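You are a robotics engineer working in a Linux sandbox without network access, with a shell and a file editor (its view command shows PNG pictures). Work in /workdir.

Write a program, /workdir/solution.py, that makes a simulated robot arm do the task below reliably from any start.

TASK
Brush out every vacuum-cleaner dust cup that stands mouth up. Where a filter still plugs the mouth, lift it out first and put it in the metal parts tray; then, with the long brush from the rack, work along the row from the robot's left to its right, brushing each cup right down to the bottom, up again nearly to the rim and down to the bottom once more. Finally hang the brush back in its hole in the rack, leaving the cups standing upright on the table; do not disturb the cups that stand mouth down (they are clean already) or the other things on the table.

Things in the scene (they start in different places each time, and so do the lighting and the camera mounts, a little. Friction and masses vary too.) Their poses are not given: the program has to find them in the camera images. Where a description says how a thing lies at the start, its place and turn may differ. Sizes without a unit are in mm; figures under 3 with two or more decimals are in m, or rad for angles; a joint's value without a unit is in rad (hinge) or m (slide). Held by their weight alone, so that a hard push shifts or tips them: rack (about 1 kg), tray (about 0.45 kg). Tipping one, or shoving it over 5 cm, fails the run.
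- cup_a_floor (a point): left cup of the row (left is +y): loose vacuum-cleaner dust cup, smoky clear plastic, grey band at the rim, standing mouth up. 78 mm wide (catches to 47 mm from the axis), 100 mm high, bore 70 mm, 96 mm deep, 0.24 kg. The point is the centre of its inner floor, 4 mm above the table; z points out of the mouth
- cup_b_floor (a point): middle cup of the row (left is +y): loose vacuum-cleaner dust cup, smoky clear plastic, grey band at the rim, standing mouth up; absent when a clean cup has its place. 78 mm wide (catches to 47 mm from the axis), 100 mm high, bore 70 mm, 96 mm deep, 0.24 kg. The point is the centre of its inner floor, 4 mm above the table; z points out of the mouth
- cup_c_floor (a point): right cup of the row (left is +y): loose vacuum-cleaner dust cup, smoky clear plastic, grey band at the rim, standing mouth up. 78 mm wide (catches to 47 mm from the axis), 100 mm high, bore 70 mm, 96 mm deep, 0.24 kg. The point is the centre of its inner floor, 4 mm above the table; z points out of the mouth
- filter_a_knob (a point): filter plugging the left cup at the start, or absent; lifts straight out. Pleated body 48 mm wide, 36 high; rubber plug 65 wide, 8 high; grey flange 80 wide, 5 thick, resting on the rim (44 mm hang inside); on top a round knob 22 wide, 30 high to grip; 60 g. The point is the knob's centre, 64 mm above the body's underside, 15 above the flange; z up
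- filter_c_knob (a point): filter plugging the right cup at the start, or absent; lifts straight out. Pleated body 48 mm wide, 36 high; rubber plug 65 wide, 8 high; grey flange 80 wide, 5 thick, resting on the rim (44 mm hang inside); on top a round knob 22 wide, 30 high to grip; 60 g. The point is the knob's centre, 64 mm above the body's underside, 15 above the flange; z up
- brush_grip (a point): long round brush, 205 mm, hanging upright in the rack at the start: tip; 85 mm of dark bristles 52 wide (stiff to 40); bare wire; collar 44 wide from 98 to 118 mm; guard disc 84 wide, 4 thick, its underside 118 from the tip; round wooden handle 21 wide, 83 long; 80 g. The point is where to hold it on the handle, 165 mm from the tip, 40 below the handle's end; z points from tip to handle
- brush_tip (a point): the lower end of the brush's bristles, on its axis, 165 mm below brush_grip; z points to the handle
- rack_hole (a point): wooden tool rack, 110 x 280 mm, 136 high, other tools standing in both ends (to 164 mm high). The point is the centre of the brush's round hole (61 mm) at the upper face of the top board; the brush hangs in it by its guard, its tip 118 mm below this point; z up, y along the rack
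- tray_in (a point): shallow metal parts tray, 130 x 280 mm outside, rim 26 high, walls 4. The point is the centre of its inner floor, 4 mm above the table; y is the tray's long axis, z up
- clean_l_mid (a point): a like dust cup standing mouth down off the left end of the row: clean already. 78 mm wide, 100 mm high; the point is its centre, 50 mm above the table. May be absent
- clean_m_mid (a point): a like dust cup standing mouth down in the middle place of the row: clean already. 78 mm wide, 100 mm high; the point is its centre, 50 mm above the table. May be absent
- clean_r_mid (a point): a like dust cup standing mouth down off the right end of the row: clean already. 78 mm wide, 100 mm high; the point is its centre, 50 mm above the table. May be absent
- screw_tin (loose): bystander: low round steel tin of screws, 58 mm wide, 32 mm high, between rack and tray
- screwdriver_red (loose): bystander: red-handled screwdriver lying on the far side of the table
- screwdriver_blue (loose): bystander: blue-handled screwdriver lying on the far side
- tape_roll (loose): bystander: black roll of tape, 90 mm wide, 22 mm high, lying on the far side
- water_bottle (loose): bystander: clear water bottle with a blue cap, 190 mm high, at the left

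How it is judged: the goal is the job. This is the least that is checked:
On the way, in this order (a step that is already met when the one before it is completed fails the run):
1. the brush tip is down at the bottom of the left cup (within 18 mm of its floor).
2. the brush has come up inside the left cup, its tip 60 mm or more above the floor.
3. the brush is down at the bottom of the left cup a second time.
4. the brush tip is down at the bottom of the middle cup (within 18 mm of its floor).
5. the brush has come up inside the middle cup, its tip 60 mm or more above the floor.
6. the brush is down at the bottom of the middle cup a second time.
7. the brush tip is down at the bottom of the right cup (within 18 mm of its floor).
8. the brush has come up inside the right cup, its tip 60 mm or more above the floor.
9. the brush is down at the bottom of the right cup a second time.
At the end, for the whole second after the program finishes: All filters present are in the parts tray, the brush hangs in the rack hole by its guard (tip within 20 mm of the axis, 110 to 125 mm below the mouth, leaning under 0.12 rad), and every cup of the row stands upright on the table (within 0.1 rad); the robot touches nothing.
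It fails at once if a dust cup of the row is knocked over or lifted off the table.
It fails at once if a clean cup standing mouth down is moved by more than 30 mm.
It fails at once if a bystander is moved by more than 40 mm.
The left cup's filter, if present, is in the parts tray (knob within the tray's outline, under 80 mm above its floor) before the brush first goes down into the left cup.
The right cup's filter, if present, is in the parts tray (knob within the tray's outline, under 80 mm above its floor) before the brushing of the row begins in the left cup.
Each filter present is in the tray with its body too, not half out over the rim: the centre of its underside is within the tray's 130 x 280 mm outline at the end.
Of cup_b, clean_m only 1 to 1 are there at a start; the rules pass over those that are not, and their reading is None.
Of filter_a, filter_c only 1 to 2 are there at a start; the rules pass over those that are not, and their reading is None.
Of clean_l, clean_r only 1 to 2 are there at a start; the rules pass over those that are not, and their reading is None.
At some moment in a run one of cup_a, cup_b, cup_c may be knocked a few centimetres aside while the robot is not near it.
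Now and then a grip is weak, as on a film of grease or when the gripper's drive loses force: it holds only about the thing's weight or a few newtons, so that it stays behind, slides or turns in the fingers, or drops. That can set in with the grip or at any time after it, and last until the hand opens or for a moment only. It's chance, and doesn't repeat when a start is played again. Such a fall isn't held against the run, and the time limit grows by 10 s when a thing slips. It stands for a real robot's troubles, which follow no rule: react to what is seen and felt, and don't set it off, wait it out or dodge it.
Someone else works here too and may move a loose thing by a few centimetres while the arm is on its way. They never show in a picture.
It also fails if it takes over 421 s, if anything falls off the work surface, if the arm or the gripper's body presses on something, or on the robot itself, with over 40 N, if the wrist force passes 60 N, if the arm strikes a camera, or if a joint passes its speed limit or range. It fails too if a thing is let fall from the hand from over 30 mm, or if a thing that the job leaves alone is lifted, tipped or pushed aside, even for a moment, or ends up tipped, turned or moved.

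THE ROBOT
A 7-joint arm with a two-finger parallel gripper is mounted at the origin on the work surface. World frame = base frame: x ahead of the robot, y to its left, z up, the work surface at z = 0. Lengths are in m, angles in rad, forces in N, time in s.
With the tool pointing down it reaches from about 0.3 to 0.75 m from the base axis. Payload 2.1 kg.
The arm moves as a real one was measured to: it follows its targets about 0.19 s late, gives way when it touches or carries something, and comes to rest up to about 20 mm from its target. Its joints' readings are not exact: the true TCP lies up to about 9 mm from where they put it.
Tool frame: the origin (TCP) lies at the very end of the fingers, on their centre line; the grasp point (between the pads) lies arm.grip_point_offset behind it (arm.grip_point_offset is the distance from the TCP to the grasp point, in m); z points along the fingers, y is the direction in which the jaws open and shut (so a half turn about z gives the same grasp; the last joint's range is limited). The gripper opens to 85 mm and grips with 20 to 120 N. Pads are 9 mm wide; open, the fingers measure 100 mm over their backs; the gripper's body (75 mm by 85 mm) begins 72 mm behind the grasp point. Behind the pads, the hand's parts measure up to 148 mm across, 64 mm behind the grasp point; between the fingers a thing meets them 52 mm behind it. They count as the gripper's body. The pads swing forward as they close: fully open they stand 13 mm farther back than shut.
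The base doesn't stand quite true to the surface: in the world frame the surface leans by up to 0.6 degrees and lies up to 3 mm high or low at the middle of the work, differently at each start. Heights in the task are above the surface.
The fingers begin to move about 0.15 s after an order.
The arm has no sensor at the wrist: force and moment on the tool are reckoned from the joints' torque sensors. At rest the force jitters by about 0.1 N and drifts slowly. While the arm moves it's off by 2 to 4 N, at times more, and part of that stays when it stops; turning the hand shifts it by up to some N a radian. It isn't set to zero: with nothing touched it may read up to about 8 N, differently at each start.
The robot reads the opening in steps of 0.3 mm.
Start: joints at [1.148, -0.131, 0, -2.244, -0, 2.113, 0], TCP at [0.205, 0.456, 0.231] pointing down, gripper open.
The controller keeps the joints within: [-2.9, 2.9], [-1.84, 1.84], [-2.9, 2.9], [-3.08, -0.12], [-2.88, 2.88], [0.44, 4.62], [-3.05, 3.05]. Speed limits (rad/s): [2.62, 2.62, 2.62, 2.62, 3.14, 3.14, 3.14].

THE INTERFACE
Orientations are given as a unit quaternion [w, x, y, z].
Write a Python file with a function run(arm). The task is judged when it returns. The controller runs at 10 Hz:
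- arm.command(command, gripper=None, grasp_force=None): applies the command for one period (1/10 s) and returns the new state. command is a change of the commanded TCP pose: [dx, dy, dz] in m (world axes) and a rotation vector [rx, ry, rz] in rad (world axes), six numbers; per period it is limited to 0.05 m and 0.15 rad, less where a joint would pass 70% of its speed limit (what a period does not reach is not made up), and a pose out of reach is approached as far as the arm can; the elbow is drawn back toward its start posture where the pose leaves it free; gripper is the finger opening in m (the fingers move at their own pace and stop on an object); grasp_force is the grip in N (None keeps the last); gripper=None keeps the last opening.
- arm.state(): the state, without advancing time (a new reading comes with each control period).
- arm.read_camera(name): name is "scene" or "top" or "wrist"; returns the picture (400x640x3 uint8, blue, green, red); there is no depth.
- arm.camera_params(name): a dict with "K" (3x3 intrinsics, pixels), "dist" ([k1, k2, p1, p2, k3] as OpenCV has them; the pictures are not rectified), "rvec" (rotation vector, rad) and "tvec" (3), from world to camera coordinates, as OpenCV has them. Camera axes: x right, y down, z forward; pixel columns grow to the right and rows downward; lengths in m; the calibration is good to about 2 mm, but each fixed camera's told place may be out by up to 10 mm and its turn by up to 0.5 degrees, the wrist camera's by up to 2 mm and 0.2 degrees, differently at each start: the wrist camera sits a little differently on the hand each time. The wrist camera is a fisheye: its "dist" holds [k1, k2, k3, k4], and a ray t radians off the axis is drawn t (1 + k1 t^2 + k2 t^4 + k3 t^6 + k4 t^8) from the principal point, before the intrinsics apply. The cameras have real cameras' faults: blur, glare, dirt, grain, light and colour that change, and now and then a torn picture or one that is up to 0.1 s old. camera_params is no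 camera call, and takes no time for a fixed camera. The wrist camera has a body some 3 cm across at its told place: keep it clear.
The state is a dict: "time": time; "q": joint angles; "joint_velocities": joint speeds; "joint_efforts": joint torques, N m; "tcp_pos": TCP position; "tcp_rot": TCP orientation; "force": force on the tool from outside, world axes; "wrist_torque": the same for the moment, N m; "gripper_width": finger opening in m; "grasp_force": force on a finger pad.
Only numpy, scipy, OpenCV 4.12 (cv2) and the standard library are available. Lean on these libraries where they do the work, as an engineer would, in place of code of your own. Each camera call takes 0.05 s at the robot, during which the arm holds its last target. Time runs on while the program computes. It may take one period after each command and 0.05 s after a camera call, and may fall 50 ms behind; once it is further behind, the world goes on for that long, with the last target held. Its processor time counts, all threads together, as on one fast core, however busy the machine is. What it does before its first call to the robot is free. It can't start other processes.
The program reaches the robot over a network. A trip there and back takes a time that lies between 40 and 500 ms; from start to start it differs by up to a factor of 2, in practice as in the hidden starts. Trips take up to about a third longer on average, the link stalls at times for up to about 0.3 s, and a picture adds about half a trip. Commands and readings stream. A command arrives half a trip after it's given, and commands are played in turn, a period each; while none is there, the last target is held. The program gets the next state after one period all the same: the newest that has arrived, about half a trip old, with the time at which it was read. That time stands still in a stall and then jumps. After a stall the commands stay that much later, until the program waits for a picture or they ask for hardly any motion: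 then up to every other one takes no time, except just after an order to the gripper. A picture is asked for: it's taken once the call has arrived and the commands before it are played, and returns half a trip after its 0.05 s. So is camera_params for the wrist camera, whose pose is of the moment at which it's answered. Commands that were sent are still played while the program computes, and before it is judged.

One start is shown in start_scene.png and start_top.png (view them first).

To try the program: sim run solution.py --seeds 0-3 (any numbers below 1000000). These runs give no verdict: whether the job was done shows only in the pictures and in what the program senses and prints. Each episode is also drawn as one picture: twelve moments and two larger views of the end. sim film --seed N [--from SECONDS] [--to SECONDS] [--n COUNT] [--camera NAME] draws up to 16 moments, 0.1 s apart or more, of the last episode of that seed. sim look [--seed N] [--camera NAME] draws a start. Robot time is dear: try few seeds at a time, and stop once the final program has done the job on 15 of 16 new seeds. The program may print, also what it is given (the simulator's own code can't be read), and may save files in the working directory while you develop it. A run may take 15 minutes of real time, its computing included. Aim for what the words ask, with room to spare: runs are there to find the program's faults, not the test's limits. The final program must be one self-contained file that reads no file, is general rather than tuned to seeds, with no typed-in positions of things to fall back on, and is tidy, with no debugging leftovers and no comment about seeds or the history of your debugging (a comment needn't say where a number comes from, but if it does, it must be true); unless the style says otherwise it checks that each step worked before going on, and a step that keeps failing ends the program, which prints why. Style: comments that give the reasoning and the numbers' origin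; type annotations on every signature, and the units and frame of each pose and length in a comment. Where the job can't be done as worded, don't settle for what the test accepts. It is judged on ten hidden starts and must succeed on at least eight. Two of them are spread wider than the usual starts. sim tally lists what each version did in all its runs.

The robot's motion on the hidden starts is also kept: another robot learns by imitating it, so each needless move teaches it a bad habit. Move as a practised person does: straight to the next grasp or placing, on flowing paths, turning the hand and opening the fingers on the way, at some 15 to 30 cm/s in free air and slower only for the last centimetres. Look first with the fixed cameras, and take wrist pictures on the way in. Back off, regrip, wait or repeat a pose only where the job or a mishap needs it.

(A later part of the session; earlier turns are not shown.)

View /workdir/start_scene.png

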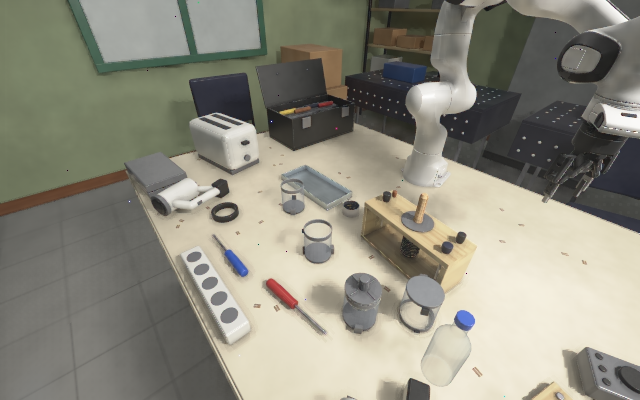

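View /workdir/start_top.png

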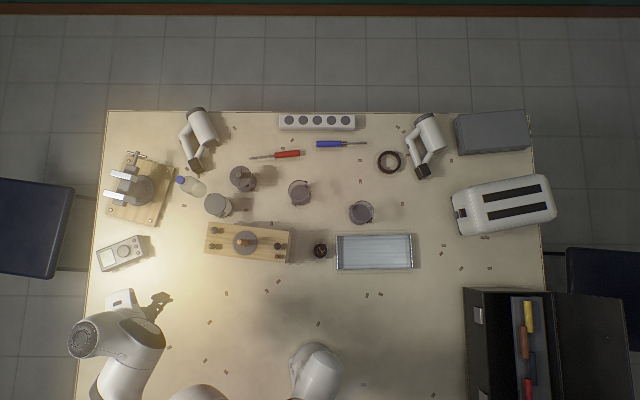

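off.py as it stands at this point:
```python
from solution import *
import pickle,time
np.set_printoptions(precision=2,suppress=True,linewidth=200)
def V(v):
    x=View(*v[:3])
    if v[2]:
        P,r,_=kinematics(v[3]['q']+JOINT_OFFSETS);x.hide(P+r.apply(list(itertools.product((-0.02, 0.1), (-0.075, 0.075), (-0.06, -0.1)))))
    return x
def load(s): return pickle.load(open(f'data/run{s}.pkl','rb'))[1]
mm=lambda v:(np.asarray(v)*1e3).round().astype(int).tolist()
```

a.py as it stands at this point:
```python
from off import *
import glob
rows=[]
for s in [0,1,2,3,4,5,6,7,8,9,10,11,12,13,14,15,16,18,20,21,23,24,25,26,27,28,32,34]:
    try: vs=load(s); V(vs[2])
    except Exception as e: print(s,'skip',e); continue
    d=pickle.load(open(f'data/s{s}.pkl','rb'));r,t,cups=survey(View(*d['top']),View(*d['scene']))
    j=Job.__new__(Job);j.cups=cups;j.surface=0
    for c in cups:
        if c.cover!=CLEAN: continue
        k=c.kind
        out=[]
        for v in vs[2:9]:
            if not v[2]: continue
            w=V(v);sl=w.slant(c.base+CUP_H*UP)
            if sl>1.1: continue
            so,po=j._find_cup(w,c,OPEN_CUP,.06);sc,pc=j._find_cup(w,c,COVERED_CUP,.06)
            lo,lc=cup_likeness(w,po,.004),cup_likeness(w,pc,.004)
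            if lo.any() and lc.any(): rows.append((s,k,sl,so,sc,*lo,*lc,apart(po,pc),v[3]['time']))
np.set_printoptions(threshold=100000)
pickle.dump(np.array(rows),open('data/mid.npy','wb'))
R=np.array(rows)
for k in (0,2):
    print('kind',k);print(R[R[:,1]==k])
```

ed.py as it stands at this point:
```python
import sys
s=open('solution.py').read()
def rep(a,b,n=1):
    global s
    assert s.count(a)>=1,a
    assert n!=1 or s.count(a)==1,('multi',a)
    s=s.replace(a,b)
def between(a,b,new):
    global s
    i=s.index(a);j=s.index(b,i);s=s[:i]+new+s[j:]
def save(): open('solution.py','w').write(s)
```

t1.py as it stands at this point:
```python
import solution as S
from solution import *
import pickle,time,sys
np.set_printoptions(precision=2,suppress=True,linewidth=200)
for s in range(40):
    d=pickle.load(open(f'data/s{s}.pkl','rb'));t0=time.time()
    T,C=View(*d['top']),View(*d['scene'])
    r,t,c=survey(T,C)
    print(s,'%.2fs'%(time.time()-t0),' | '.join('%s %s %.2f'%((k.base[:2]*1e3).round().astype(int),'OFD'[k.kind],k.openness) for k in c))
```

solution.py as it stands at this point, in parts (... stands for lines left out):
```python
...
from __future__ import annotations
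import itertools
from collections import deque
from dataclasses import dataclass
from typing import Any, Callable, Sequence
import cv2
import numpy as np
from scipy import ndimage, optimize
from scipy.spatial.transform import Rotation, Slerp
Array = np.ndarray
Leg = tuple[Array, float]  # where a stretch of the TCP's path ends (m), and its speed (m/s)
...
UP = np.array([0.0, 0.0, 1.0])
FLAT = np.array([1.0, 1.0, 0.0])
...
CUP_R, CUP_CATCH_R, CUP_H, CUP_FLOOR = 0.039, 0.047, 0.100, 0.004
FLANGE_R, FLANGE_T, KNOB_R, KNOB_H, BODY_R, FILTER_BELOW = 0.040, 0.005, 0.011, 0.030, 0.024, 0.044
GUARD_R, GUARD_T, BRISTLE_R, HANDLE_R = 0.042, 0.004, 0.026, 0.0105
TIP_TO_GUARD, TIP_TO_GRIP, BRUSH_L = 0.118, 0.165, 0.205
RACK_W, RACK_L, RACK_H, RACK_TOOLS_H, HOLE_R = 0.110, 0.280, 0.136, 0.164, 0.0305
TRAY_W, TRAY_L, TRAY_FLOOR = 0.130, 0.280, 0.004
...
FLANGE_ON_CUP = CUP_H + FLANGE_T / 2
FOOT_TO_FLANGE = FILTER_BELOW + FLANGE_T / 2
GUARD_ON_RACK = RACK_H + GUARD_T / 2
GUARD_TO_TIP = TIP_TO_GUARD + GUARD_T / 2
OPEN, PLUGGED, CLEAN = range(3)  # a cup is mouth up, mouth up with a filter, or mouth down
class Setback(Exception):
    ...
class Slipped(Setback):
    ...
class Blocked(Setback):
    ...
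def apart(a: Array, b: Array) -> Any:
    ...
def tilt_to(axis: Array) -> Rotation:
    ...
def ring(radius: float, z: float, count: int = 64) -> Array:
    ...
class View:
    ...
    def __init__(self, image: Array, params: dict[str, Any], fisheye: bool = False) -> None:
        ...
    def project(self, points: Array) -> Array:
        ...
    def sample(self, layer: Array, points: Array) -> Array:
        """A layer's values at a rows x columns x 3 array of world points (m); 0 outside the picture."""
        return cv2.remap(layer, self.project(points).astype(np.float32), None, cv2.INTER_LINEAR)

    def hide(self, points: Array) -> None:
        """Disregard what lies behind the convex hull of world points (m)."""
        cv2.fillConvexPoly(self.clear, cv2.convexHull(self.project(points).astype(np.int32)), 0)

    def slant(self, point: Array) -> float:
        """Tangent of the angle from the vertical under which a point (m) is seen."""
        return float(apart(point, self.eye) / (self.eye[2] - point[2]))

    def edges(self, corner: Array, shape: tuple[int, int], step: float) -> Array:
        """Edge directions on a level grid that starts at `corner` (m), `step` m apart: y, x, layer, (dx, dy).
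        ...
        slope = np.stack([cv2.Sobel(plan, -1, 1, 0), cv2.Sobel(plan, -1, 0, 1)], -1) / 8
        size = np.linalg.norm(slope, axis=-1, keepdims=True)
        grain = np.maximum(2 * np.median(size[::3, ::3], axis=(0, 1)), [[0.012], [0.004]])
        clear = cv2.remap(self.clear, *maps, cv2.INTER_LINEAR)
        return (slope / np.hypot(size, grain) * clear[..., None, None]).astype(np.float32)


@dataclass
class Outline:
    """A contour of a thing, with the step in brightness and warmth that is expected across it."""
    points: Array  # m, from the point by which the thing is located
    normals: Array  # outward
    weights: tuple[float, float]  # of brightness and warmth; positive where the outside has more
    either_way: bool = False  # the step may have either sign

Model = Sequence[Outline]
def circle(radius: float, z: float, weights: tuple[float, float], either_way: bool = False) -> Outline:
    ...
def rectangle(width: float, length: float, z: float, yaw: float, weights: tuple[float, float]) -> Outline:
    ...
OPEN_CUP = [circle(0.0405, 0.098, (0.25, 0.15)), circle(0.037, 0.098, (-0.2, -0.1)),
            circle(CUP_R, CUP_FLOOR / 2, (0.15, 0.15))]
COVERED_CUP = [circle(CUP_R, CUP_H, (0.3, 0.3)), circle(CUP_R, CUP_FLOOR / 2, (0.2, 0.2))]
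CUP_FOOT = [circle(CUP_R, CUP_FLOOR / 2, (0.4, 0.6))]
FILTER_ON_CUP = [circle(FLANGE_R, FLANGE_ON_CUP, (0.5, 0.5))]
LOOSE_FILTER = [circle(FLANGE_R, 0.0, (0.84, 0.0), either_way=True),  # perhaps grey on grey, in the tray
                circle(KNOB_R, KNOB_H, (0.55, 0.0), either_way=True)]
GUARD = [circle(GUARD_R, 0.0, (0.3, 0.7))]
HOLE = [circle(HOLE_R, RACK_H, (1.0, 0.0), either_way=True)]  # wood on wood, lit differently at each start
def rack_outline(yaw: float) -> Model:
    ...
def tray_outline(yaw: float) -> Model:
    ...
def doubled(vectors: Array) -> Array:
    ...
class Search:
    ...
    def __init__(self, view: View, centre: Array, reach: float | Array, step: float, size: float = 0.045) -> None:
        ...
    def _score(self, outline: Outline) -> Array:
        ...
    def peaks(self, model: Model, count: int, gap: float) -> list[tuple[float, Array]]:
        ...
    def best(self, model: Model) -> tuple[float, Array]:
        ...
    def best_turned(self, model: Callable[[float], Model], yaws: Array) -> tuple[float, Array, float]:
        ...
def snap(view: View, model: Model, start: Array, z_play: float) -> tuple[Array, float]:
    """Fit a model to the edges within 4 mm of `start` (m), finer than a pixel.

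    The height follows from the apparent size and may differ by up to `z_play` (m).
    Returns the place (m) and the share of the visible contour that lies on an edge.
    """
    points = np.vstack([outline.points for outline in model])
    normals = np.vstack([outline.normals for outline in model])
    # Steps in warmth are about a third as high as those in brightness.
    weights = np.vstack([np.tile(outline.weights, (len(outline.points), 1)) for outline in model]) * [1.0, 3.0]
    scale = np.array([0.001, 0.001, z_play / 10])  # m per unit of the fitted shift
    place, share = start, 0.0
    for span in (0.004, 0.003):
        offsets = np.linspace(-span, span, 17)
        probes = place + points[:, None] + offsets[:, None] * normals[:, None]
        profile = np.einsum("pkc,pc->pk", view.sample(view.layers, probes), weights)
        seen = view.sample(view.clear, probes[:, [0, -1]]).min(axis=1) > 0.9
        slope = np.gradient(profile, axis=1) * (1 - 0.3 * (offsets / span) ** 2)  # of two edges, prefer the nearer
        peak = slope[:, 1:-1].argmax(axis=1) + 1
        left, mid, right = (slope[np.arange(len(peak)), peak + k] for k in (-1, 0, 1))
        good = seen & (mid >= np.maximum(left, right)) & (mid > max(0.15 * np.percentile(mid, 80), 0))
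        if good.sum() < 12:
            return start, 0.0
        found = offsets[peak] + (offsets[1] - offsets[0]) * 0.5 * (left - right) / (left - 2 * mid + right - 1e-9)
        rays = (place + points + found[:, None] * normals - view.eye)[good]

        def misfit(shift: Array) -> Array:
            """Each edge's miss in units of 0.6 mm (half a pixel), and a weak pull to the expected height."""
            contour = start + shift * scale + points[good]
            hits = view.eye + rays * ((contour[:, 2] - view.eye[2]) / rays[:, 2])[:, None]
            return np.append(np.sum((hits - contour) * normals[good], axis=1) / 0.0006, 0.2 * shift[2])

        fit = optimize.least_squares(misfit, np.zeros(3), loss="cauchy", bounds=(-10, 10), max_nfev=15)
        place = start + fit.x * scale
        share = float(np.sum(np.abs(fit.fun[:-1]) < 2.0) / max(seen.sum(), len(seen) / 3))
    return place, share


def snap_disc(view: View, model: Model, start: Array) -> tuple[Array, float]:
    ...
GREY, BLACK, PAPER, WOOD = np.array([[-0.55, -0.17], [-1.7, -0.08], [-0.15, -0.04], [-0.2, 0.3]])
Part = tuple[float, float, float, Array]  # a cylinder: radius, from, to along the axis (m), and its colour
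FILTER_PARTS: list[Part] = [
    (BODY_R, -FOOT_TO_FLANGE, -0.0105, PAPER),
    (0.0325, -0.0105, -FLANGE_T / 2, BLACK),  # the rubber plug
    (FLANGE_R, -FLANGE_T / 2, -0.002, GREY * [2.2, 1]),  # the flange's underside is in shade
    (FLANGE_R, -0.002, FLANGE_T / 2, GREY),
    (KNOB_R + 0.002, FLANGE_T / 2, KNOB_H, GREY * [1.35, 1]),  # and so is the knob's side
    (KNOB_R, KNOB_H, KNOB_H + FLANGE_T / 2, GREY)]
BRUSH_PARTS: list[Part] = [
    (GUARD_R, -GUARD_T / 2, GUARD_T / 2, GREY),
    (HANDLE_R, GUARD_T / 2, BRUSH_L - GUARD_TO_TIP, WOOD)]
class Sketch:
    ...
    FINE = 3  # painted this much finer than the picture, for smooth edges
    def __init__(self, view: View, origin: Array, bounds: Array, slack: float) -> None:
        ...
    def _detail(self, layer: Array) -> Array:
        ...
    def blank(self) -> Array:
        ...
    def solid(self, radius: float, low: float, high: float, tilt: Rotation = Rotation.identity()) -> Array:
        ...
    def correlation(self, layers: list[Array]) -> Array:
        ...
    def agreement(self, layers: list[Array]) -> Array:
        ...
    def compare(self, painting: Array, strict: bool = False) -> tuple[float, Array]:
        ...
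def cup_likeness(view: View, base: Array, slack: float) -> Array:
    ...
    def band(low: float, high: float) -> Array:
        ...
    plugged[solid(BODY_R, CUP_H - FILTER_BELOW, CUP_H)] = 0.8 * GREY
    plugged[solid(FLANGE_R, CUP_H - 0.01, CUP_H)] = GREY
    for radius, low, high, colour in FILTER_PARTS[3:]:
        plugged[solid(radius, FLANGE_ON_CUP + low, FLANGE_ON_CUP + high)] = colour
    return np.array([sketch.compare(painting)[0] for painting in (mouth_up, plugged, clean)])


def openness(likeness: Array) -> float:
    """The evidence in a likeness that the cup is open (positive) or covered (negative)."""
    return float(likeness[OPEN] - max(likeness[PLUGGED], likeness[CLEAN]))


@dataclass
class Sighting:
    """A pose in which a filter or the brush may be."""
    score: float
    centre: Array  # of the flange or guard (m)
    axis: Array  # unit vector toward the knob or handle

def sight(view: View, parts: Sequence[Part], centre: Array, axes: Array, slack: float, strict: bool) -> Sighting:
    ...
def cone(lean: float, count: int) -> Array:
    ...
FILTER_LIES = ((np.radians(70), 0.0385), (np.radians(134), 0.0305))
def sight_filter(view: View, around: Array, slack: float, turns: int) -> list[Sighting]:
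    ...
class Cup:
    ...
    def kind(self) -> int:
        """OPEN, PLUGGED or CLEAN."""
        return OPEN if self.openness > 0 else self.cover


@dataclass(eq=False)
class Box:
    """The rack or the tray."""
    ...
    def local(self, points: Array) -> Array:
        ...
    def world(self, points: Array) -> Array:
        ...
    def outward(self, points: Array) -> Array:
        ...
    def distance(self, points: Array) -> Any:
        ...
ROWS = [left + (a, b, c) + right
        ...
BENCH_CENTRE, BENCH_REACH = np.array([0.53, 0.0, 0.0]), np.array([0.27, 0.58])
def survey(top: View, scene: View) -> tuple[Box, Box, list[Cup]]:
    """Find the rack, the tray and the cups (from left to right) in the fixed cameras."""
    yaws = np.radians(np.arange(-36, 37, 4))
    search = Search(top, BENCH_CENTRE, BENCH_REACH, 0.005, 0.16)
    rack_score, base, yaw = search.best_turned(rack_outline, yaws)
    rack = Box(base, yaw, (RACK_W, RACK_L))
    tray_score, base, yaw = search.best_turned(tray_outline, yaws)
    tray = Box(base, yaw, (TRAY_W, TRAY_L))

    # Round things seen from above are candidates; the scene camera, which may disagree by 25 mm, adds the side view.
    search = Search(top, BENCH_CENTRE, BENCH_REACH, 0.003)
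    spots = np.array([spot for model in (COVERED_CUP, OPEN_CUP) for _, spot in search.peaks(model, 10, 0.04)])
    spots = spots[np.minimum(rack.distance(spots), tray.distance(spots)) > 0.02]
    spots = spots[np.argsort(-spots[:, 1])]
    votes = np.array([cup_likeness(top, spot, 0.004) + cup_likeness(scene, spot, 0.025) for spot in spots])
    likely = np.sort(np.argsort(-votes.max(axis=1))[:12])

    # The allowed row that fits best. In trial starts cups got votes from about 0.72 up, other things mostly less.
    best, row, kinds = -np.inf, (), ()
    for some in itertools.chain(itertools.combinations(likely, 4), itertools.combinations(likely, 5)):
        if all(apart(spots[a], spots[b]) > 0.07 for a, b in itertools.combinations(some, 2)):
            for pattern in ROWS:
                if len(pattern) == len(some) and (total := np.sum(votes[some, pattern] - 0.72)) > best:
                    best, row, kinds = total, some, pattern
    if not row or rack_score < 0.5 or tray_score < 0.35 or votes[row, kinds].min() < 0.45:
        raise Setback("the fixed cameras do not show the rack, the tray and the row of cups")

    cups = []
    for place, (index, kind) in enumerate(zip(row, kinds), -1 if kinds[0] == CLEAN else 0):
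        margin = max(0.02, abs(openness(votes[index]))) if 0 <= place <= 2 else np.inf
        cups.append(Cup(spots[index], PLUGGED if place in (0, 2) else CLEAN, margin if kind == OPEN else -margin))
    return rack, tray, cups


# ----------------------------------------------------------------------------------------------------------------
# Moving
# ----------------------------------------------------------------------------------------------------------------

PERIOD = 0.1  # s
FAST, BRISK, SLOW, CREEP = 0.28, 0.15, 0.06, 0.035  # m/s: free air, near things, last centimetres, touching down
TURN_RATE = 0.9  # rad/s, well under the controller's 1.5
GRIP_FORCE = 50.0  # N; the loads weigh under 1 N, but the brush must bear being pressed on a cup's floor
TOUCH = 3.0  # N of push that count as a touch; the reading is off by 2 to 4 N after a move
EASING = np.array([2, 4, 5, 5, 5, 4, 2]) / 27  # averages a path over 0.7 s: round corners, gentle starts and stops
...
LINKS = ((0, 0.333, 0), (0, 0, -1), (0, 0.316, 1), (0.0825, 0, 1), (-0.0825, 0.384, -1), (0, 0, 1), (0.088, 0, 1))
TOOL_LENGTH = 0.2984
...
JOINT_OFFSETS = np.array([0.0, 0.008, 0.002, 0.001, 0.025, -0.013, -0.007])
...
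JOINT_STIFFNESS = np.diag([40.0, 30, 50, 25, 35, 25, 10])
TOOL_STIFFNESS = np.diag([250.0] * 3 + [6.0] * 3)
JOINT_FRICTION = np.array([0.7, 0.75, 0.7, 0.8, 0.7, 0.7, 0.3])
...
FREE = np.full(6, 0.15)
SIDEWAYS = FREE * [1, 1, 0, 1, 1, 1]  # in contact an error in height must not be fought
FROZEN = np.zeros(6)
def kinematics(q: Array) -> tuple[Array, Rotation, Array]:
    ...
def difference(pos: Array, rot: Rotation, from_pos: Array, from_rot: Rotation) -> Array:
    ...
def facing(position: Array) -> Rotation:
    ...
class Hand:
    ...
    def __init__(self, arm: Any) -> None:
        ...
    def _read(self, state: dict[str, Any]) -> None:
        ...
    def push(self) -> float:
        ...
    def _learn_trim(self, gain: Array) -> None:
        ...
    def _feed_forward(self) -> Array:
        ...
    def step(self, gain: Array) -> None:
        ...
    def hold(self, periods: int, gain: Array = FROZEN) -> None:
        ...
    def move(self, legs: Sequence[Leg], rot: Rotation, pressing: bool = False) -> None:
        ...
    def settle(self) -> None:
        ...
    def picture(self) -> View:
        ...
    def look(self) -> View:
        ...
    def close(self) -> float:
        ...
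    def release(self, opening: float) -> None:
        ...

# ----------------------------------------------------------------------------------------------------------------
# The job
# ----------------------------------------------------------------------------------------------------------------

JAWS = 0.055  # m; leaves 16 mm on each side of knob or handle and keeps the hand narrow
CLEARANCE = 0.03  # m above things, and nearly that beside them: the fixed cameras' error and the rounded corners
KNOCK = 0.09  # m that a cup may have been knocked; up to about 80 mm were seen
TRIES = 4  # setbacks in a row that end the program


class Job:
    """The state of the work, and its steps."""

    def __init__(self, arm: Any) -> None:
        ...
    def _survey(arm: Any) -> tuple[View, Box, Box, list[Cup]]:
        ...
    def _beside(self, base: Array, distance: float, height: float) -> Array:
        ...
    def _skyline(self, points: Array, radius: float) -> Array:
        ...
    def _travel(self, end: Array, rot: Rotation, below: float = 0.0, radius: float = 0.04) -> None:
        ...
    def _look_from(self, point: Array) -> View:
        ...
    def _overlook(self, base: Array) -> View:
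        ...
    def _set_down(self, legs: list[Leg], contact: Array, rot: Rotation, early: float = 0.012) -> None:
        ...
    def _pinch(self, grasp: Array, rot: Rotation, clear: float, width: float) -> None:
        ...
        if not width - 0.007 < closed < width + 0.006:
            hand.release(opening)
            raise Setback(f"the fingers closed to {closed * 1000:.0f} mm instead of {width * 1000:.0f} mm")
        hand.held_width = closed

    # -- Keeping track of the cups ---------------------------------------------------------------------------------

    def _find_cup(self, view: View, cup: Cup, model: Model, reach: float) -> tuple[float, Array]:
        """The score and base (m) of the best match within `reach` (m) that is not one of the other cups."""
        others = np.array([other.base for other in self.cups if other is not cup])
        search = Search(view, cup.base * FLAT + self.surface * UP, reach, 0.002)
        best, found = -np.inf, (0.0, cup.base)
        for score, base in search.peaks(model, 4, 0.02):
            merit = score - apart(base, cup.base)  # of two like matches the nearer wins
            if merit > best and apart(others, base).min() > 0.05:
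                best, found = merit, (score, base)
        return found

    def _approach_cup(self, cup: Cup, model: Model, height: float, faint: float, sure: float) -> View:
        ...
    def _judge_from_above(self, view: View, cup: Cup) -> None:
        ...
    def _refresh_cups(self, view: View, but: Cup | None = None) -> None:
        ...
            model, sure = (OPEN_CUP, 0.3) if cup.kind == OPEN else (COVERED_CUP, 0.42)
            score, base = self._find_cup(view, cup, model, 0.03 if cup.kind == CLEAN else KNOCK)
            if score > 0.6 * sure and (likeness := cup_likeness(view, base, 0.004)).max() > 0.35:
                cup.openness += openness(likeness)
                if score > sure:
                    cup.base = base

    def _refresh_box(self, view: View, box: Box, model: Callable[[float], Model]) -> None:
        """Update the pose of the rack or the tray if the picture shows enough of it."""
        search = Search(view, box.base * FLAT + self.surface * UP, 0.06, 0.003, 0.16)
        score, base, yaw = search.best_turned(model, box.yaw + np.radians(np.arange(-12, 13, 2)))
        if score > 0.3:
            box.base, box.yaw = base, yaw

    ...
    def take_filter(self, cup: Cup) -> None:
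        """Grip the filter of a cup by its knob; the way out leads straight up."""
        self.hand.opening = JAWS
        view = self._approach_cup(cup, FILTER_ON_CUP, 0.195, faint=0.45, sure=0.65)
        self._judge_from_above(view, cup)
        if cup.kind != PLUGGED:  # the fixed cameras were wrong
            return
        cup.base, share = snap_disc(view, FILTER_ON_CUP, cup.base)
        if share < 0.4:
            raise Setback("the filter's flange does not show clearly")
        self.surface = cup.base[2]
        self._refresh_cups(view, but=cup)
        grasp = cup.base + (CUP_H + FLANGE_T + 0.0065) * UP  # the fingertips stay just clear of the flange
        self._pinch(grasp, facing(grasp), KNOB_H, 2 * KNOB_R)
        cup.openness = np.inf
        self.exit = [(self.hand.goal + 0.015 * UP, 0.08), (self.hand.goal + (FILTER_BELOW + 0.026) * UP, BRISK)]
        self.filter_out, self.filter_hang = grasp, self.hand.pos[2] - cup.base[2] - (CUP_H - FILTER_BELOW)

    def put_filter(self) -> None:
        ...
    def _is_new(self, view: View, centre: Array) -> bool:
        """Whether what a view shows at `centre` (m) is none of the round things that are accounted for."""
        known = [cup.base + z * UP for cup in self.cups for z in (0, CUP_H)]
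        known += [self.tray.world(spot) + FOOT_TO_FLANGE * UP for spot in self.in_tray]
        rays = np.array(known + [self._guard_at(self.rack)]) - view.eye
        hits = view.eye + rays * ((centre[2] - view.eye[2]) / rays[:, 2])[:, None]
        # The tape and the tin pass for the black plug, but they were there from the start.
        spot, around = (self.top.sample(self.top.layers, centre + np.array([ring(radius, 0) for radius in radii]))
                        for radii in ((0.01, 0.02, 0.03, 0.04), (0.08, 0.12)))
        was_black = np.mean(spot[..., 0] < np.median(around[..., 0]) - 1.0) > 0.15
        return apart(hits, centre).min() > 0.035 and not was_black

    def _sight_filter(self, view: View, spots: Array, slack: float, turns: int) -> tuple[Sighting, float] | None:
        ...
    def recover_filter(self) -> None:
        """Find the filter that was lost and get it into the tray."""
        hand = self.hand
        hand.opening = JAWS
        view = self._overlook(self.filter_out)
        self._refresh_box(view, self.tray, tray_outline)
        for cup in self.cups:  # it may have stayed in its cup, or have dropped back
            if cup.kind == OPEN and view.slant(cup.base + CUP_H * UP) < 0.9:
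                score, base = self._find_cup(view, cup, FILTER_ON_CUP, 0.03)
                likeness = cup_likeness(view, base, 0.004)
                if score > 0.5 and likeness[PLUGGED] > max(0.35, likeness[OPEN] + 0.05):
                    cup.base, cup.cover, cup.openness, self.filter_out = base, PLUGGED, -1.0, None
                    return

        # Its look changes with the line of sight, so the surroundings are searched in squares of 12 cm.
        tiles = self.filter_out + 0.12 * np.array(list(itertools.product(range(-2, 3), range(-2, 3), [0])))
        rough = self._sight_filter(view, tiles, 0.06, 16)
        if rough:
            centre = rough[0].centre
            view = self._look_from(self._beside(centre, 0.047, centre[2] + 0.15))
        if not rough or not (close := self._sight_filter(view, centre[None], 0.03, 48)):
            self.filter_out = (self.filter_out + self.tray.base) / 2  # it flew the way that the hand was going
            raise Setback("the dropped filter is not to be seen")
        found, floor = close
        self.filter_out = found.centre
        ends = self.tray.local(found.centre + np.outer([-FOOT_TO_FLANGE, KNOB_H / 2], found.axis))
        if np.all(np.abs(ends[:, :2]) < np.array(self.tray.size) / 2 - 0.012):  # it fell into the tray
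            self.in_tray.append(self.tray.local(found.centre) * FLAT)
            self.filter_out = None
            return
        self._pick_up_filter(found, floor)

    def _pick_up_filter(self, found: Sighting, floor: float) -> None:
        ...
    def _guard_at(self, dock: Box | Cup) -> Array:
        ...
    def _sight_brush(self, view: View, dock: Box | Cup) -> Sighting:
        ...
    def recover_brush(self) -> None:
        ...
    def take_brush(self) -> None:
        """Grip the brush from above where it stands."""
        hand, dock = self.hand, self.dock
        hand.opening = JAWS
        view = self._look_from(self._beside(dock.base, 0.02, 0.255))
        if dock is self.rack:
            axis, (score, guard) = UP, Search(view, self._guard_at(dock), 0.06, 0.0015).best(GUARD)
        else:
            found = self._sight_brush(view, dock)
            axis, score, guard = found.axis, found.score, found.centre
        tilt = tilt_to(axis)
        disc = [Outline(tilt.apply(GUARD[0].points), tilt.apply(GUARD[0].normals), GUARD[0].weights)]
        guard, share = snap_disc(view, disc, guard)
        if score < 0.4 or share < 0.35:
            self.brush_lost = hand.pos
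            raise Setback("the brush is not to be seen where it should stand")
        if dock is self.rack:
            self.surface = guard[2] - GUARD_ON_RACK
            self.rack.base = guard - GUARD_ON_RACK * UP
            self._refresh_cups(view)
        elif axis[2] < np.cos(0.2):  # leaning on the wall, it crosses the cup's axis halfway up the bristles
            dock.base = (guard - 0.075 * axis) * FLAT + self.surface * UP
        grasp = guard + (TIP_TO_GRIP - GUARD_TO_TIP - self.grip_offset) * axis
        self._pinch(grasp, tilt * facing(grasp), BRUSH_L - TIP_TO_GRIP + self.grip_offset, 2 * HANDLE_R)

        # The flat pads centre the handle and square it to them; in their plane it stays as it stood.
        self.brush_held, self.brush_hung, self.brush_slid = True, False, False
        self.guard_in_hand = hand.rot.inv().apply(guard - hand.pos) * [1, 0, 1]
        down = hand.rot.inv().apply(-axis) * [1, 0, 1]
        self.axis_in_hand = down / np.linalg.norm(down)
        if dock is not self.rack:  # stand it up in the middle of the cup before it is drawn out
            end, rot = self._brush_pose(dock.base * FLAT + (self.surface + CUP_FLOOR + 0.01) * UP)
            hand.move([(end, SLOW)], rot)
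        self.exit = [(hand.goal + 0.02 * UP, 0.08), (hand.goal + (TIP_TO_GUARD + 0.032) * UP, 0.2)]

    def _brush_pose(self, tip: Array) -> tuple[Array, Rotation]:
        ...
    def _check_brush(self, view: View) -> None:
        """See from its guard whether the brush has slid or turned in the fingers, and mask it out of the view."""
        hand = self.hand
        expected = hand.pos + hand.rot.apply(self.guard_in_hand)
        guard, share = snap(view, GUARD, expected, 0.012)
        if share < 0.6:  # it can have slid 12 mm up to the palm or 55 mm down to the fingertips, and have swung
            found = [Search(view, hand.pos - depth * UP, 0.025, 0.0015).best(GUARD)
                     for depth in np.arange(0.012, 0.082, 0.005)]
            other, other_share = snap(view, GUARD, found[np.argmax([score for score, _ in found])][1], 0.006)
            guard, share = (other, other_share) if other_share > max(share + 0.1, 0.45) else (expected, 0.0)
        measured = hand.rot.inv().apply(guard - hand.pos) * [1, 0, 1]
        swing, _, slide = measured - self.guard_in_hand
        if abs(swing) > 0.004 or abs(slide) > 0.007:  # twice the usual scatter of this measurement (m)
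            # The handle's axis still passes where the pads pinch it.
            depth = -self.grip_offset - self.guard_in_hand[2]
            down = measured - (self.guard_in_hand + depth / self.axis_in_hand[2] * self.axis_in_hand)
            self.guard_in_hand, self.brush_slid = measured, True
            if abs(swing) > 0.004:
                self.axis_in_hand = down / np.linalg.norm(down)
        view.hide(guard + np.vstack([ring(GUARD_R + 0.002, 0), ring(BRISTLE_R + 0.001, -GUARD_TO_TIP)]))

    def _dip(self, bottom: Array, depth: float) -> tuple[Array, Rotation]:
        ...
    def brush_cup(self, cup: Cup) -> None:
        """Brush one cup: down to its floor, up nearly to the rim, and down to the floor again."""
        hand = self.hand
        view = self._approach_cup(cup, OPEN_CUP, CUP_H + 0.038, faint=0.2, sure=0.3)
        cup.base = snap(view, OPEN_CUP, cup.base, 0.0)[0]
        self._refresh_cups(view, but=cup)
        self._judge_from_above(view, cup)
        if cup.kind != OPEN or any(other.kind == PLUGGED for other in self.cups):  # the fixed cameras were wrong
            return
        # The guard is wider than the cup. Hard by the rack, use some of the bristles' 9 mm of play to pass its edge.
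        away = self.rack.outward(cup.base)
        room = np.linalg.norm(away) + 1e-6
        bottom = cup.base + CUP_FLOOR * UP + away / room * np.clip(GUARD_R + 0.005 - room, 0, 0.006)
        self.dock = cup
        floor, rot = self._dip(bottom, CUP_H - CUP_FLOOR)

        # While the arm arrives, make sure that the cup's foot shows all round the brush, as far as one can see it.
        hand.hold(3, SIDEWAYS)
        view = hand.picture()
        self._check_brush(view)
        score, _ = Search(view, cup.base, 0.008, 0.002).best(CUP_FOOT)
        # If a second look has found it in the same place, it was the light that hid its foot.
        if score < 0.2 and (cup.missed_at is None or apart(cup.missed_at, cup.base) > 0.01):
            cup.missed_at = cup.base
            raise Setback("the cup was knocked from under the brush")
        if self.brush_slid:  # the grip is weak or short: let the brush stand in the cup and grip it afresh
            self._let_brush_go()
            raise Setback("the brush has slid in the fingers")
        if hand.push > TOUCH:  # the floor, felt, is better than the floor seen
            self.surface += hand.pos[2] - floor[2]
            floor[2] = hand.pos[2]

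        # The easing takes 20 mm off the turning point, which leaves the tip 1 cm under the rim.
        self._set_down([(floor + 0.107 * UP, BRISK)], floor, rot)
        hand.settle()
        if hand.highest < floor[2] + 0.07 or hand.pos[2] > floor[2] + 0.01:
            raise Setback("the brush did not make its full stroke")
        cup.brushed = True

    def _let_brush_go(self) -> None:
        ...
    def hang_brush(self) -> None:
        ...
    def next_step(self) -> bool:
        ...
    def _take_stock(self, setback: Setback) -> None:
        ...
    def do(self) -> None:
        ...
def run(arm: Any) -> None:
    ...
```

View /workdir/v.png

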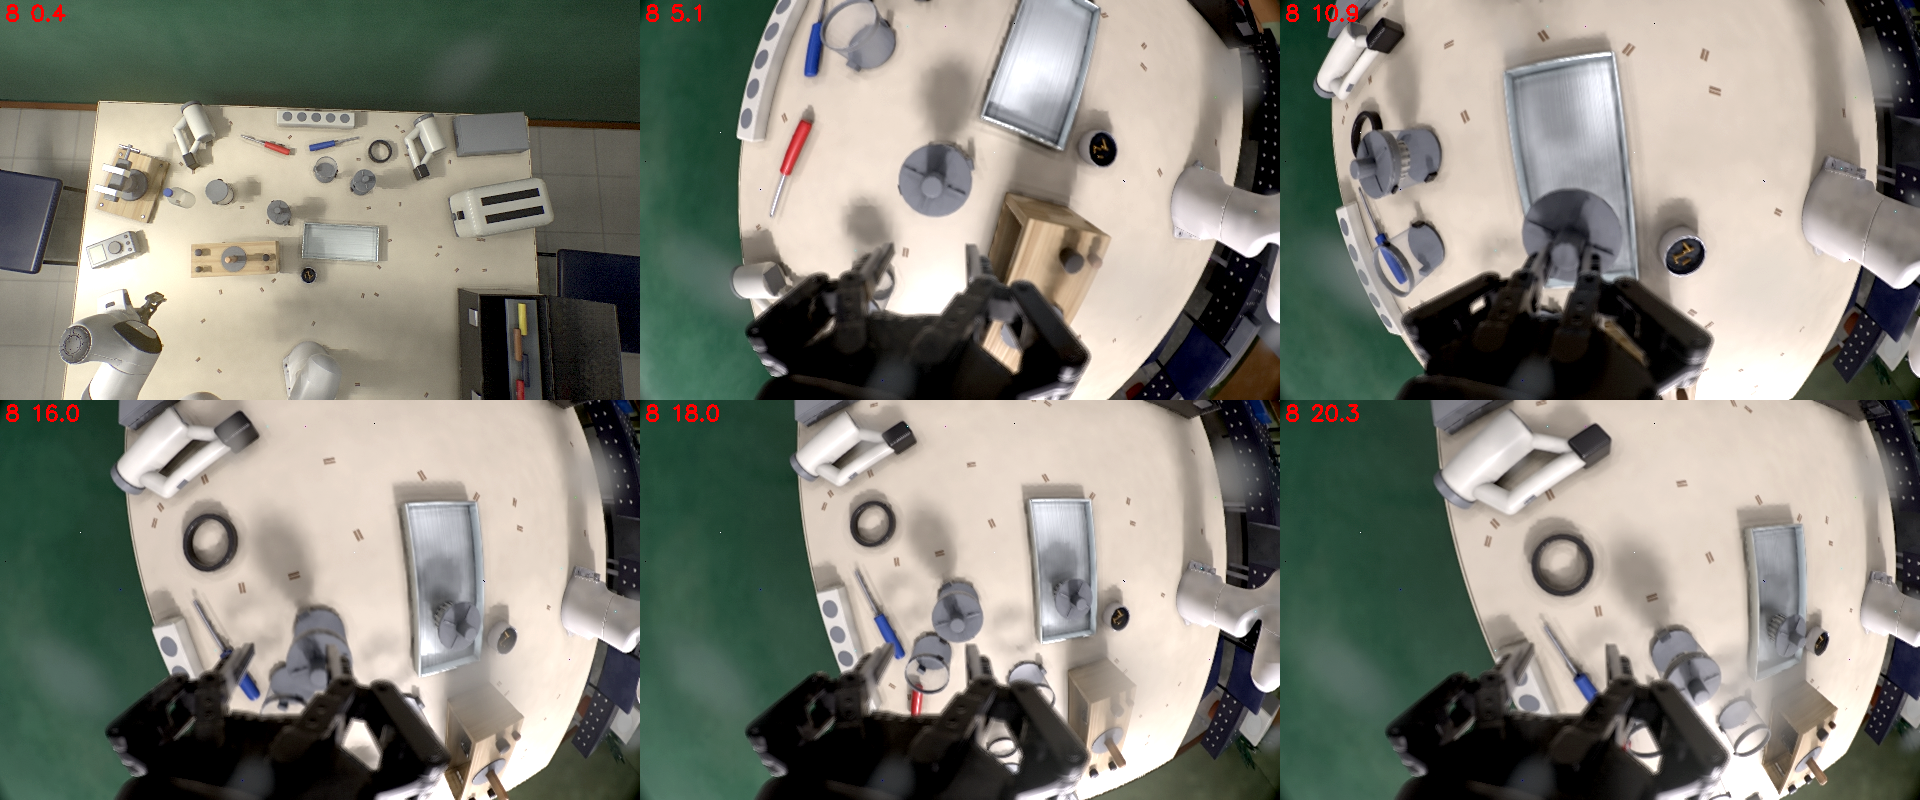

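```bash
cd /workdir && cat > a.py <<'P'
from off import *
vs=load(8)
for i in (4,5,6,7):
  w=V(vs[i]);print(vs[i][3]['time'])
  s=Search(w,np.array([.641,-.18,0]),.16,.002)
  for m in (FILTER_ON_CUP,COVERED_CUP):
    for sc,p in s.peaks(m,3,.05):
        r=w.sample(w.layers,p+np.array([ring(.0375,.1),ring(.07,0),ring(.02,0.002)]))[...,0]
        print('  ',len(m),round(sc,2),mm(p),cup_likeness(w,p,.004),np.median(r,1)-np.percentile(r[1],70))
P
python3 a.py
```

```text
16.0417
   1 0.54 [749, -236, 0] [0.14 0.14 0.32] [-0.43 -0.25 -0.42]
   1 0.38 [647, -98, 0] [0.09 0.09 0.19] [-0.66 -0.13 -0.68]
   1 0.34 [491, -94, 0] [0.06 0.08 0.11] [-0.58 -0.11 -0.43]
   2 0.44 [747, -236, 0] [0.18 0.16 0.32] [-0.47 -0.24 -0.43]
   2 0.4 [647, -70, 0] [0. 0. 0.] [-0.73 -0.1  -0.71]
   2 0.21 [493, -94, 0] [0.06 0.09 0.11] [-0.63 -0.13 -0.4 ]
18.025
   1 0.87 [753, -236, 0] [0.31 0.32 0.5 ] [-0.69 -0.19 -0.42]
   1 0.75 [647, -66, 0] [0.51 0.65 0.57] [-0.57 -0.06 -0.78]
   1 0.44 [483, -80, 0] [0.12 0.14 0.17] [-0.65 -0.21 -0.47]
   2 0.69 [647, -68, 0] [0.5  0.64 0.56] [-0.57 -0.06 -0.72]
   2 0.58 [755, -236, 0] [0.3  0.31 0.5 ] [-0.66 -0.21 -0.46]
   2 0.25 [481, -80, 0] [0.11 0.14 0.17] [-0.64 -0.2  -0.47]
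20.325
   1 0.55 [769, -258, 0] [0.25 0.29 0.37] [-0.46 -0.12 -0.41]
   1 0.39 [481, -80, 0] [0.1  0.12 0.11] [-0.57 -0.26 -0.49]
   1 0.36 [669, -112, 0] [0.11 0.14 0.24] [-0.46 -0.12 -0.42]
   2 0.48 [769, -252, 0] [0.17 0.26 0.36] [-0.21 -0.09 -0.36]
   2 0.35 [647, -70, 0] [0. 0. 0.] [-0.87 -0.08 -0.55]
   2 0.21 [481, -78, 0] [0.11 0.13 0.11] [-0.55 -0.25 -0.47]
22.2
   1 0.57 [773, -248, 0] [0.25 0.3  0.38] [-0.46 -0.08 -0.33]
   1 0.37 [483, -78, 0] [0.07 0.12 0.1 ] [-0.56 -0.17 -0.32]
   1 0.35 [667, -108, 0] [0.11 0.15 0.25] [-0.53 -0.1  -0.46]
   2 0.5 [773, -242, 0] [0.12 0.28 0.37] [-0.28 -0.07 -0.37]
   2 0.35 [641, -68, 0] [0. 0. 0.] [-0.64 -0.09 -0.57]
   2 0.2 [481, -78, 0] [0.08 0.12 0.1 ] [-0.56 -0.15 -0.35]
```

```bash
cd /workdir && grep -o "upsets: .*" all.txt | sed 's/[0-9.]\+/N/g' | tr ',' '\n' | sed "s/upsets: //; s/[][']//g; s/^ *//" | sort | uniq -c
cat > e.py <<'P'
from ed import *
import ed
rep('''    def slant(self, point: Array) -> float:''','''    def at_height(self, points: Array, z: float | Array) -> Array:
        """Where the lines of sight through points (m) cross the height `z` (m)."""
        rays = points - self.eye
        return self.eye + rays * ((z - self.eye[2]) / rays[..., 2])[..., None]

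    def slant(self, point: Array) -> float:''')
rep('''        rays = (place + points + found[:, None] * normals - view.eye)[good]
''','''        edge = (place + points + found[:, None] * normals)[good]
''')
rep('''            hits = view.eye + rays * ((contour[:, 2] - view.eye[2]) / rays[:, 2])[:, None]
            return np.append(np.sum((hits - contour) * normals[good], axis=1) / 0.0006, 0.2 * shift[2])''',
'''            misses = np.sum((view.at_height(edge, contour[:, 2]) - contour) * normals[good], axis=1)
            return np.append(misses / 0.0006, 0.2 * shift[2])''')
rep('''        rays = np.array(known + [self._guard_at(self.rack)]) - view.eye
        hits = view.eye + rays * ((centre[2] - view.eye[2]) / rays[:, 2])[:, None]
''','''        hits = view.at_height(np.array(known + [self._guard_at(self.rack)]), centre[2])
''')
rep('COVERED_CUP','ANY_CUP',3)
between('def openness(','@dataclass\nclass Sighting','')
rep('''        return OPEN if self.openness > 0 else self.cover
''','''        return OPEN if self.openness > 0 else self.cover

    def weigh(self, likeness: Array) -> None:
        """Add the evidence of one more picture."""
        self.openness += likeness[OPEN] - likeness[self.cover]
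''')
between('    cups = []\n    for place, (index','\n\n# ---','''    cups = []
    for place, (index, kind) in enumerate(zip(row, kinds), -1 if kinds[0] == CLEAN else 0):
        vote = votes[index]
        if place == 1:  # in trial starts this difference was -0.03 or more if open, and -0.34 or less if clean
            cups.append(Cup(spots[index], CLEAN, vote[OPEN] - vote[CLEAN] + 0.15))
        elif kind == CLEAN:
            cups.append(Cup(spots[index], CLEAN, -np.inf))
        else:
            margin = max(0.02, abs(vote[OPEN] - vote[PLUGGED]))
            cups.append(Cup(spots[index], PLUGGED, margin if kind == OPEN else -margin))
    return rack, tray, cups
''')
rep('KNOCK = 0.09  # m that a cup may have been knocked; up to about 80 mm were seen','KNOCK = 0.15  # m that a cup may have been knocked; up to 115 mm were seen')
between('    def _find_cup(','    def _refresh_box','''    def _find_cup(self, view: View, cup: Cup, model: Model, reach: float, least: float) -> tuple[float, Array] | None:
        """The score and base (m) of the nearest match within `reach` (m) that scores `least` and can be this cup."""
        others = np.array([other.base for other in self.cups if other is not cup])
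        matches = Search(view, cup.base * FLAT + self.surface * UP, reach, 0.002).peaks(model, 5, 0.05)
        for score, base in sorted(matches, key=lambda match: apart(match[1], cup.base)):
            if score < least or apart(others, base).min() < 0.04:
                continue
            if apart(base, cup.base) < STAYED:
                return score, base
            # Farther off its outline is not enough: that of the tape roll is just as good, but looks like a clean cup.
            likeness = cup_likeness(view, base, 0.004)
            like = likeness[[OPEN, cup.cover]].max()
            if like > max(0.3, likeness[CLEAN] - 0.08):
                return score, base
        return None

    def _approach_cup(self, cup: Cup, model: Model, height: float, faint: float, sure: float) -> View:
        """Hover `height` (m) high beside a cup and place it in the picture, following it if it has been knocked.

        From 47 mm beside it the camera sees the whole rim past fingers and guard. A cup that was knocked under
        them scores less than `sure` and gets a second look; with less than `faint` it is sought from higher up.
        """
        for _ in range(3):
            view = self._look_from(self._beside(cup.base, 0.047, height))
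            if found := self._find_cup(view, cup, model, 0.09, faint):
                before, (score, cup.base) = cup.base, found
                if score > sure or apart(cup.base, before) < STAYED:
                    return view
            else:
                self._seek_cup(cup)
        raise Setback("a cup does not show clearly from above")

    def _seek_cup(self, cup: Cup) -> None:
        """Find a knocked cup from high up: over its old place, and failing that over what the hand hid there."""
        for place in (cup.base, self._beside(cup.base, 0.1, 0.0)):
            view = self._overlook(place)
            if found := self._find_cup(view, cup, ANY_CUP, KNOCK, 0.4):
                cup.base = found[1]
                return
        raise Setback("a cup is not to be seen near its place")

    def _refresh_cups(self, view: View, but: Cup | None = None) -> None:
        """Update the place and kind of the cups that a wrist picture shows aslant, where one can see into them."""
        for cup in self.cups:
            if cup is but or cup.brushed or not 0.2 < view.slant(cup.base + CUP_H * UP) < 0.9:
                continue
            if found := self._find_cup(view, cup, ANY_CUP, 0.04 if cup.openness == -np.inf else 0.09, 0.42):
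                cup.base = found[1]
                cup.weigh(cup_likeness(view, cup.base, 0.004))

''')
rep('''TRIES = 4''','''STAYED = 0.025  # m; a cup that is found no farther than this from where it was expected has not been knocked
TRIES = 4''')
rep('''        self._judge_from_above(view, cup)
''','''        cup.weigh(cup_likeness(view, cup.base, 0.004))
''',2)
rep('''                score, base = self._find_cup(view, cup, FILTER_ON_CUP, 0.03)
                likeness = cup_likeness(view, base, 0.004)
                if score > 0.5 and likeness[PLUGGED] > max(0.35, likeness[OPEN] + 0.05):
                    cup.base, cup.cover, cup.openness, self.filter_out = base, PLUGGED, -1.0, None
                    return
''','''                found = self._find_cup(view, cup, FILTER_ON_CUP, 0.03, 0.5)
                likeness = cup_likeness(view, found[1], 0.004) if found else np.zeros(3)
                if likeness[PLUGGED] > max(0.35, likeness[OPEN] + 0.05):
                    cup.base, cup.cover, cup.openness, self.filter_out = found[1], PLUGGED, -1.0, None
                    return
''')
rep('''            self.surface = guard[2] - GUARD_ON_RACK
            self.rack.base''','''            self.surface = (self.surface + guard[2] - GUARD_ON_RACK) / 2  # either height may be off by some 5 mm
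            guard = view.at_height(guard, self.surface + GUARD_ON_RACK)
            self.rack.base''')
rep("abs(slide) > 0.007:  # twice the usual scatter of this measurement (m)","abs(slide) > 0.010:  # m; well over the scatter of this measurement")
save()
P
python3 e.py; python3 t1.py | awk '{print}' | cut -c1-150 | head -40
cat > a.py <<'P'
from off import *
import re
# hover evidence on the recorded runs: the cup nearest under the camera
for s in [1,2,3,4,5,6,7,8,9,10,12,13,14,16,18,20,21,23,24,25,27,28,32,34]:
    vs=load(s);out=[]
    for v in vs[2:]:
        P,r,_=kinematics(v[3]['q']+JOINT_OFFSETS);w=V(v);wd=v[3]['gripper_width']
        tgt=P*FLAT-r.apply([.047,0,0])*FLAT
        if wd>.04 and abs(P[2]-.195)<.012:
            sc,b=Search(w,tgt,.03,.002).best(FILTER_ON_CUP);l=cup_likeness(w,b,.004)
            if sc>.6: out.append('F%.2f'%(l[0]-l[1]))
        elif wd<.03 and abs(P[2]-.283)<.015:
            g=P+r.apply([0,0,.023]);w.hide(g + np.vstack([ring(GUARD_R + 0.002, 0), ring(BRISTLE_R + 0.001, -GUARD_TO_TIP)]))
            sc,b=Search(w,tgt,.03,.002).best(OPEN_CUP);l=cup_likeness(w,b,.004)
            if sc>.25: out.append('O%.2f/%.2f'%(l[0]-l[1],l[0]-l[2]))
    print(s,*out)
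P
python3 a.py
```

```text
      5 cup_a knocked at N s
      2 cup_b knocked at N s
      6 cup_b was moved N mm at N s
     13 cup_c knocked at N s
      6 tray was moved N mm at N s
0 0.46s [704 132] O 0.17 | [542  24] O 0.35 | [ 647 -213] F -0.23 | [ 587 -387] D -inf
1 0.44s [692 345] D -inf | [683 105] F -0.26 | [575  51] D -0.19 | [ 515 -120] F -0.25
2 0.45s [575 411] D -inf | [656 291] F -0.16 | [671  45] D -0.22 | [608 -81] F -0.23
3 0.48s [650 330] D -inf | [671 213] F -0.19 | [707  69] O 0.43 | [ 683 -222] O 0.18 | [ 722 -504] D -inf
4 0.46s [578 318] D -inf | [614 120] F -0.26 | [620 -18] D -0.29 | [ 635 -168] F -0.27 | [ 608 -387] D -inf
5 0.46s [605 150] O 0.25 | [530  18] O 0.29 | [ 590 -174] F -0.24 | [ 617 -387] D -inf
6 0.47s [602 222] F -0.31 | [620 -45] D -0.27 | [ 629 -192] F -0.21 | [ 623 -381] D -inf
7 0.45s [629 207] O 0.21 | [605  30] O 0.70 | [ 557 -273] F -0.21 | [ 596 -375] D -inf
8 0.49s [599 336] D -inf | [527 114] F -0.14 | [692 -51] O 0.66 | [ 641 -180] F -0.26
9 0.51s [683 354] D -inf | [644 195] F -0.19 | [662  54] D -0.42 | [ 656 -240] F -0.20 | [ 611 -387] D -inf
10 0.46s [692 135] F -0.25 | [650 -24] O 0.39 | [ 653 -192] O 0.23 | [ 623 -390] D -inf
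11 0.46s [632 336] D -inf | [518 138] F -0.23 | [629  39] D -0.39 | [ 671 -102] F -0.27 | [ 554 -387] D -inf
12 0.47s [665 366] D -inf | [539 102] F -0.27 | [707  60] O 0.50 | [ 560 -195] F -0.29 | [ 596 -423] D -inf
13 0.48s [485 462] D -inf | [710  96] F -0.17 | [668 -63] O 0.62 | [ 659 -174] F -0.19 | [ 617 -399] D -inf
14 0.46s [569 375] D -inf | [569 240] F -0.26 | [620  -3] O 0.66 | [ 626 -120] F -0.33
15 0.48s [629 387] D -inf | [701  57] F -0.20 | [593  -9] D -0.31 | [ 713 -111] F -0.16 | [ 674 -300] D -inf
16 0.47s [683 180] F -0.23 | [596  60] D -0.24 | [662 -72] F -0.27 | [ 554 -357] D -inf
17 0.47s [491 297] D -inf | [605 180] O 0.21 | [692   9] O 0.73 | [ 626 -177] F -0.27 | [ 545 -414] D -inf
18 0.46s [548  99] O 0.18 | [683  18] D -0.36 | [ 695 -117] F -0.23 | [ 518 -378] D -inf
19 0.49s [626 378] D -inf | [650 186] F -0.27 | [566  57] D -0.31 | [593 -72] F -0.26 | [ 647 -324] D -inf
20 0.49s [695  48] F -0.24 | [617 -33] O 0.57 | [ 548 -234] O 0.21 | [ 467 -423] D -inf
21 0.48s [605 381] D -inf | [650 231] F -0.24 | [695 120] O 0.64 | [ 689 -162] O 0.21 | [ 620 -366] D -inf
22 0.44s [602 318] D -inf | [626 210] F -0.29 | [596  27] D -0.24 | [ 584 -276] F -0.25
23 0.36s [638 366] D -inf | [620 255] F -0.21 | [632   3] D -0.39 | [ 605 -231] O 0.18 | [ 593 -432] D -inf
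24 0.37s [674 312] D -inf | [656  78] O 0.09 | [587 -21] D -0.24 | [ 584 -222] F -0.30 | [ 566 -378] D -inf
25 0.39s [599 333] D -inf | [680 138] O 0.22 | [659 -57] O 0.41 | [ 608 -177] F -0.21 | [ 581 -369] D -inf
26 0.38s [584 363] D -inf | [689 189] F -0.26 | [638  30] D -0.30 | [ 503 -171] F -0.21 | [ 503 -417] D -inf
27 0.39s [632 348] D -inf | [689 213] F -0.24 | [656  66] O 0.48 | [ 683 -102] F -0.20
28 0.38s [575 393] D -inf | [677 129] F -0.27 | [644 -12] O 0.29 | [ 530 -228] F -0.21 | [ 617 -342] D -inf
29 0.37s [545 339] D -inf | [608 144] F -0.26 | [650  -3] D -0.30 | [ 632 -117] O 0.22 | [ 578 -411] D -inf
30 0.38s [518 405] D -inf | [617 255] F -0.29 | [626 108] O 0.63 | [ 689 -186] O 0.26
31 0.39s [611 393] D -inf | [599 252] F -0.20 | [605  12] D -0.37 | [674 -87] O 0.19 | [ 650 -333] D -inf
32 0.35s [671 219] F -0.24 | [647  96] O 0.50 | [ 674 -129] F -0.26 | [ 587 -372] D -inf
33 0.37s [647 192] F -0.26 | [623 -66] O 0.72 | [ 617 -255] O 0.24 | [ 596 -417] D -inf
34 0.38s [509 384] D -inf | [656 276] F -0.22 | [692   3] O 0.53 | [ 530 -228] O 0.14 | [ 563 -369] D -inf
35 0.39s [584 321] D -inf | [566  96] F -0.20 | [575 -21] O 0.45 | [ 671 -117] O 0.28 | [ 593 -363] D -inf
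36 0.37s [593 345] D -inf | [644 114] F -0.26 | [551 -30] O 0.48 | [ 566 -207] F -0.21 | [ 593 -435] D -inf
37 0.38s [644 330] D -inf | [647 210] F -0.27 | [587  -9] O 0.56 | [ 680 -135] O 0.26 | [ 614 -357] D -inf
38 0.38s [620 411] D -inf | [665 183] F -0.28 | [605 -36] D -0.44 | [ 668 -219] F -0.25 | [ 614 -417] D -inf
39 0.37s [602 336] D -inf | [596 192] F -0.33 | [662   3] D -0.29 | [ 686 -147] F -0.16 | [ 596 -384] D -inf
1 F-0.17 F-0.15 O0.02/0.03
2 F-0.21 F-0.24 O0.04/0.05 O0.02/0.01
3 F-0.21 O0.09/0.06 O-0.02/-0.02 O0.07/0.04
4 F-0.21 F-0.18 O0.13/0.13 O0.10/0.08
5 F-0.20 O0.03/0.01 O0.10/0.09 O0.04/0.01
6 F-0.17 O0.03/0.05 O-0.00/-0.00
7 F-0.20 O0.00/0.03 O0.07/0.05
8 F-0.25
9 F-0.24
10 F-0.25
12 F-0.24
13 F-0.17
14 F-0.24
16 F-0.25
18 F-0.21
20 F-0.22
21 F-0.21 O0.11/0.11 O0.03/0.03 O0.02/-0.00
23 F-0.15 O-0.04/-0.03
24 F-0.22
25 F-0.21 O0.03/0.04 O0.05/0.03 O0.02/0.01
27 F-0.25 F-0.18 O0.01/0.03 O0.08/0.07
28 F-0.15 F-0.22 O0.04/0.03 O0.10/0.10
32 F-0.29 F-0.26 O0.04/0.05 O0.09/0.10 O0.08/0.08
34 F-0.17 O0.08/0.08 O0.09/0.07 O-0.02/-0.05 O0.07/0.02
```

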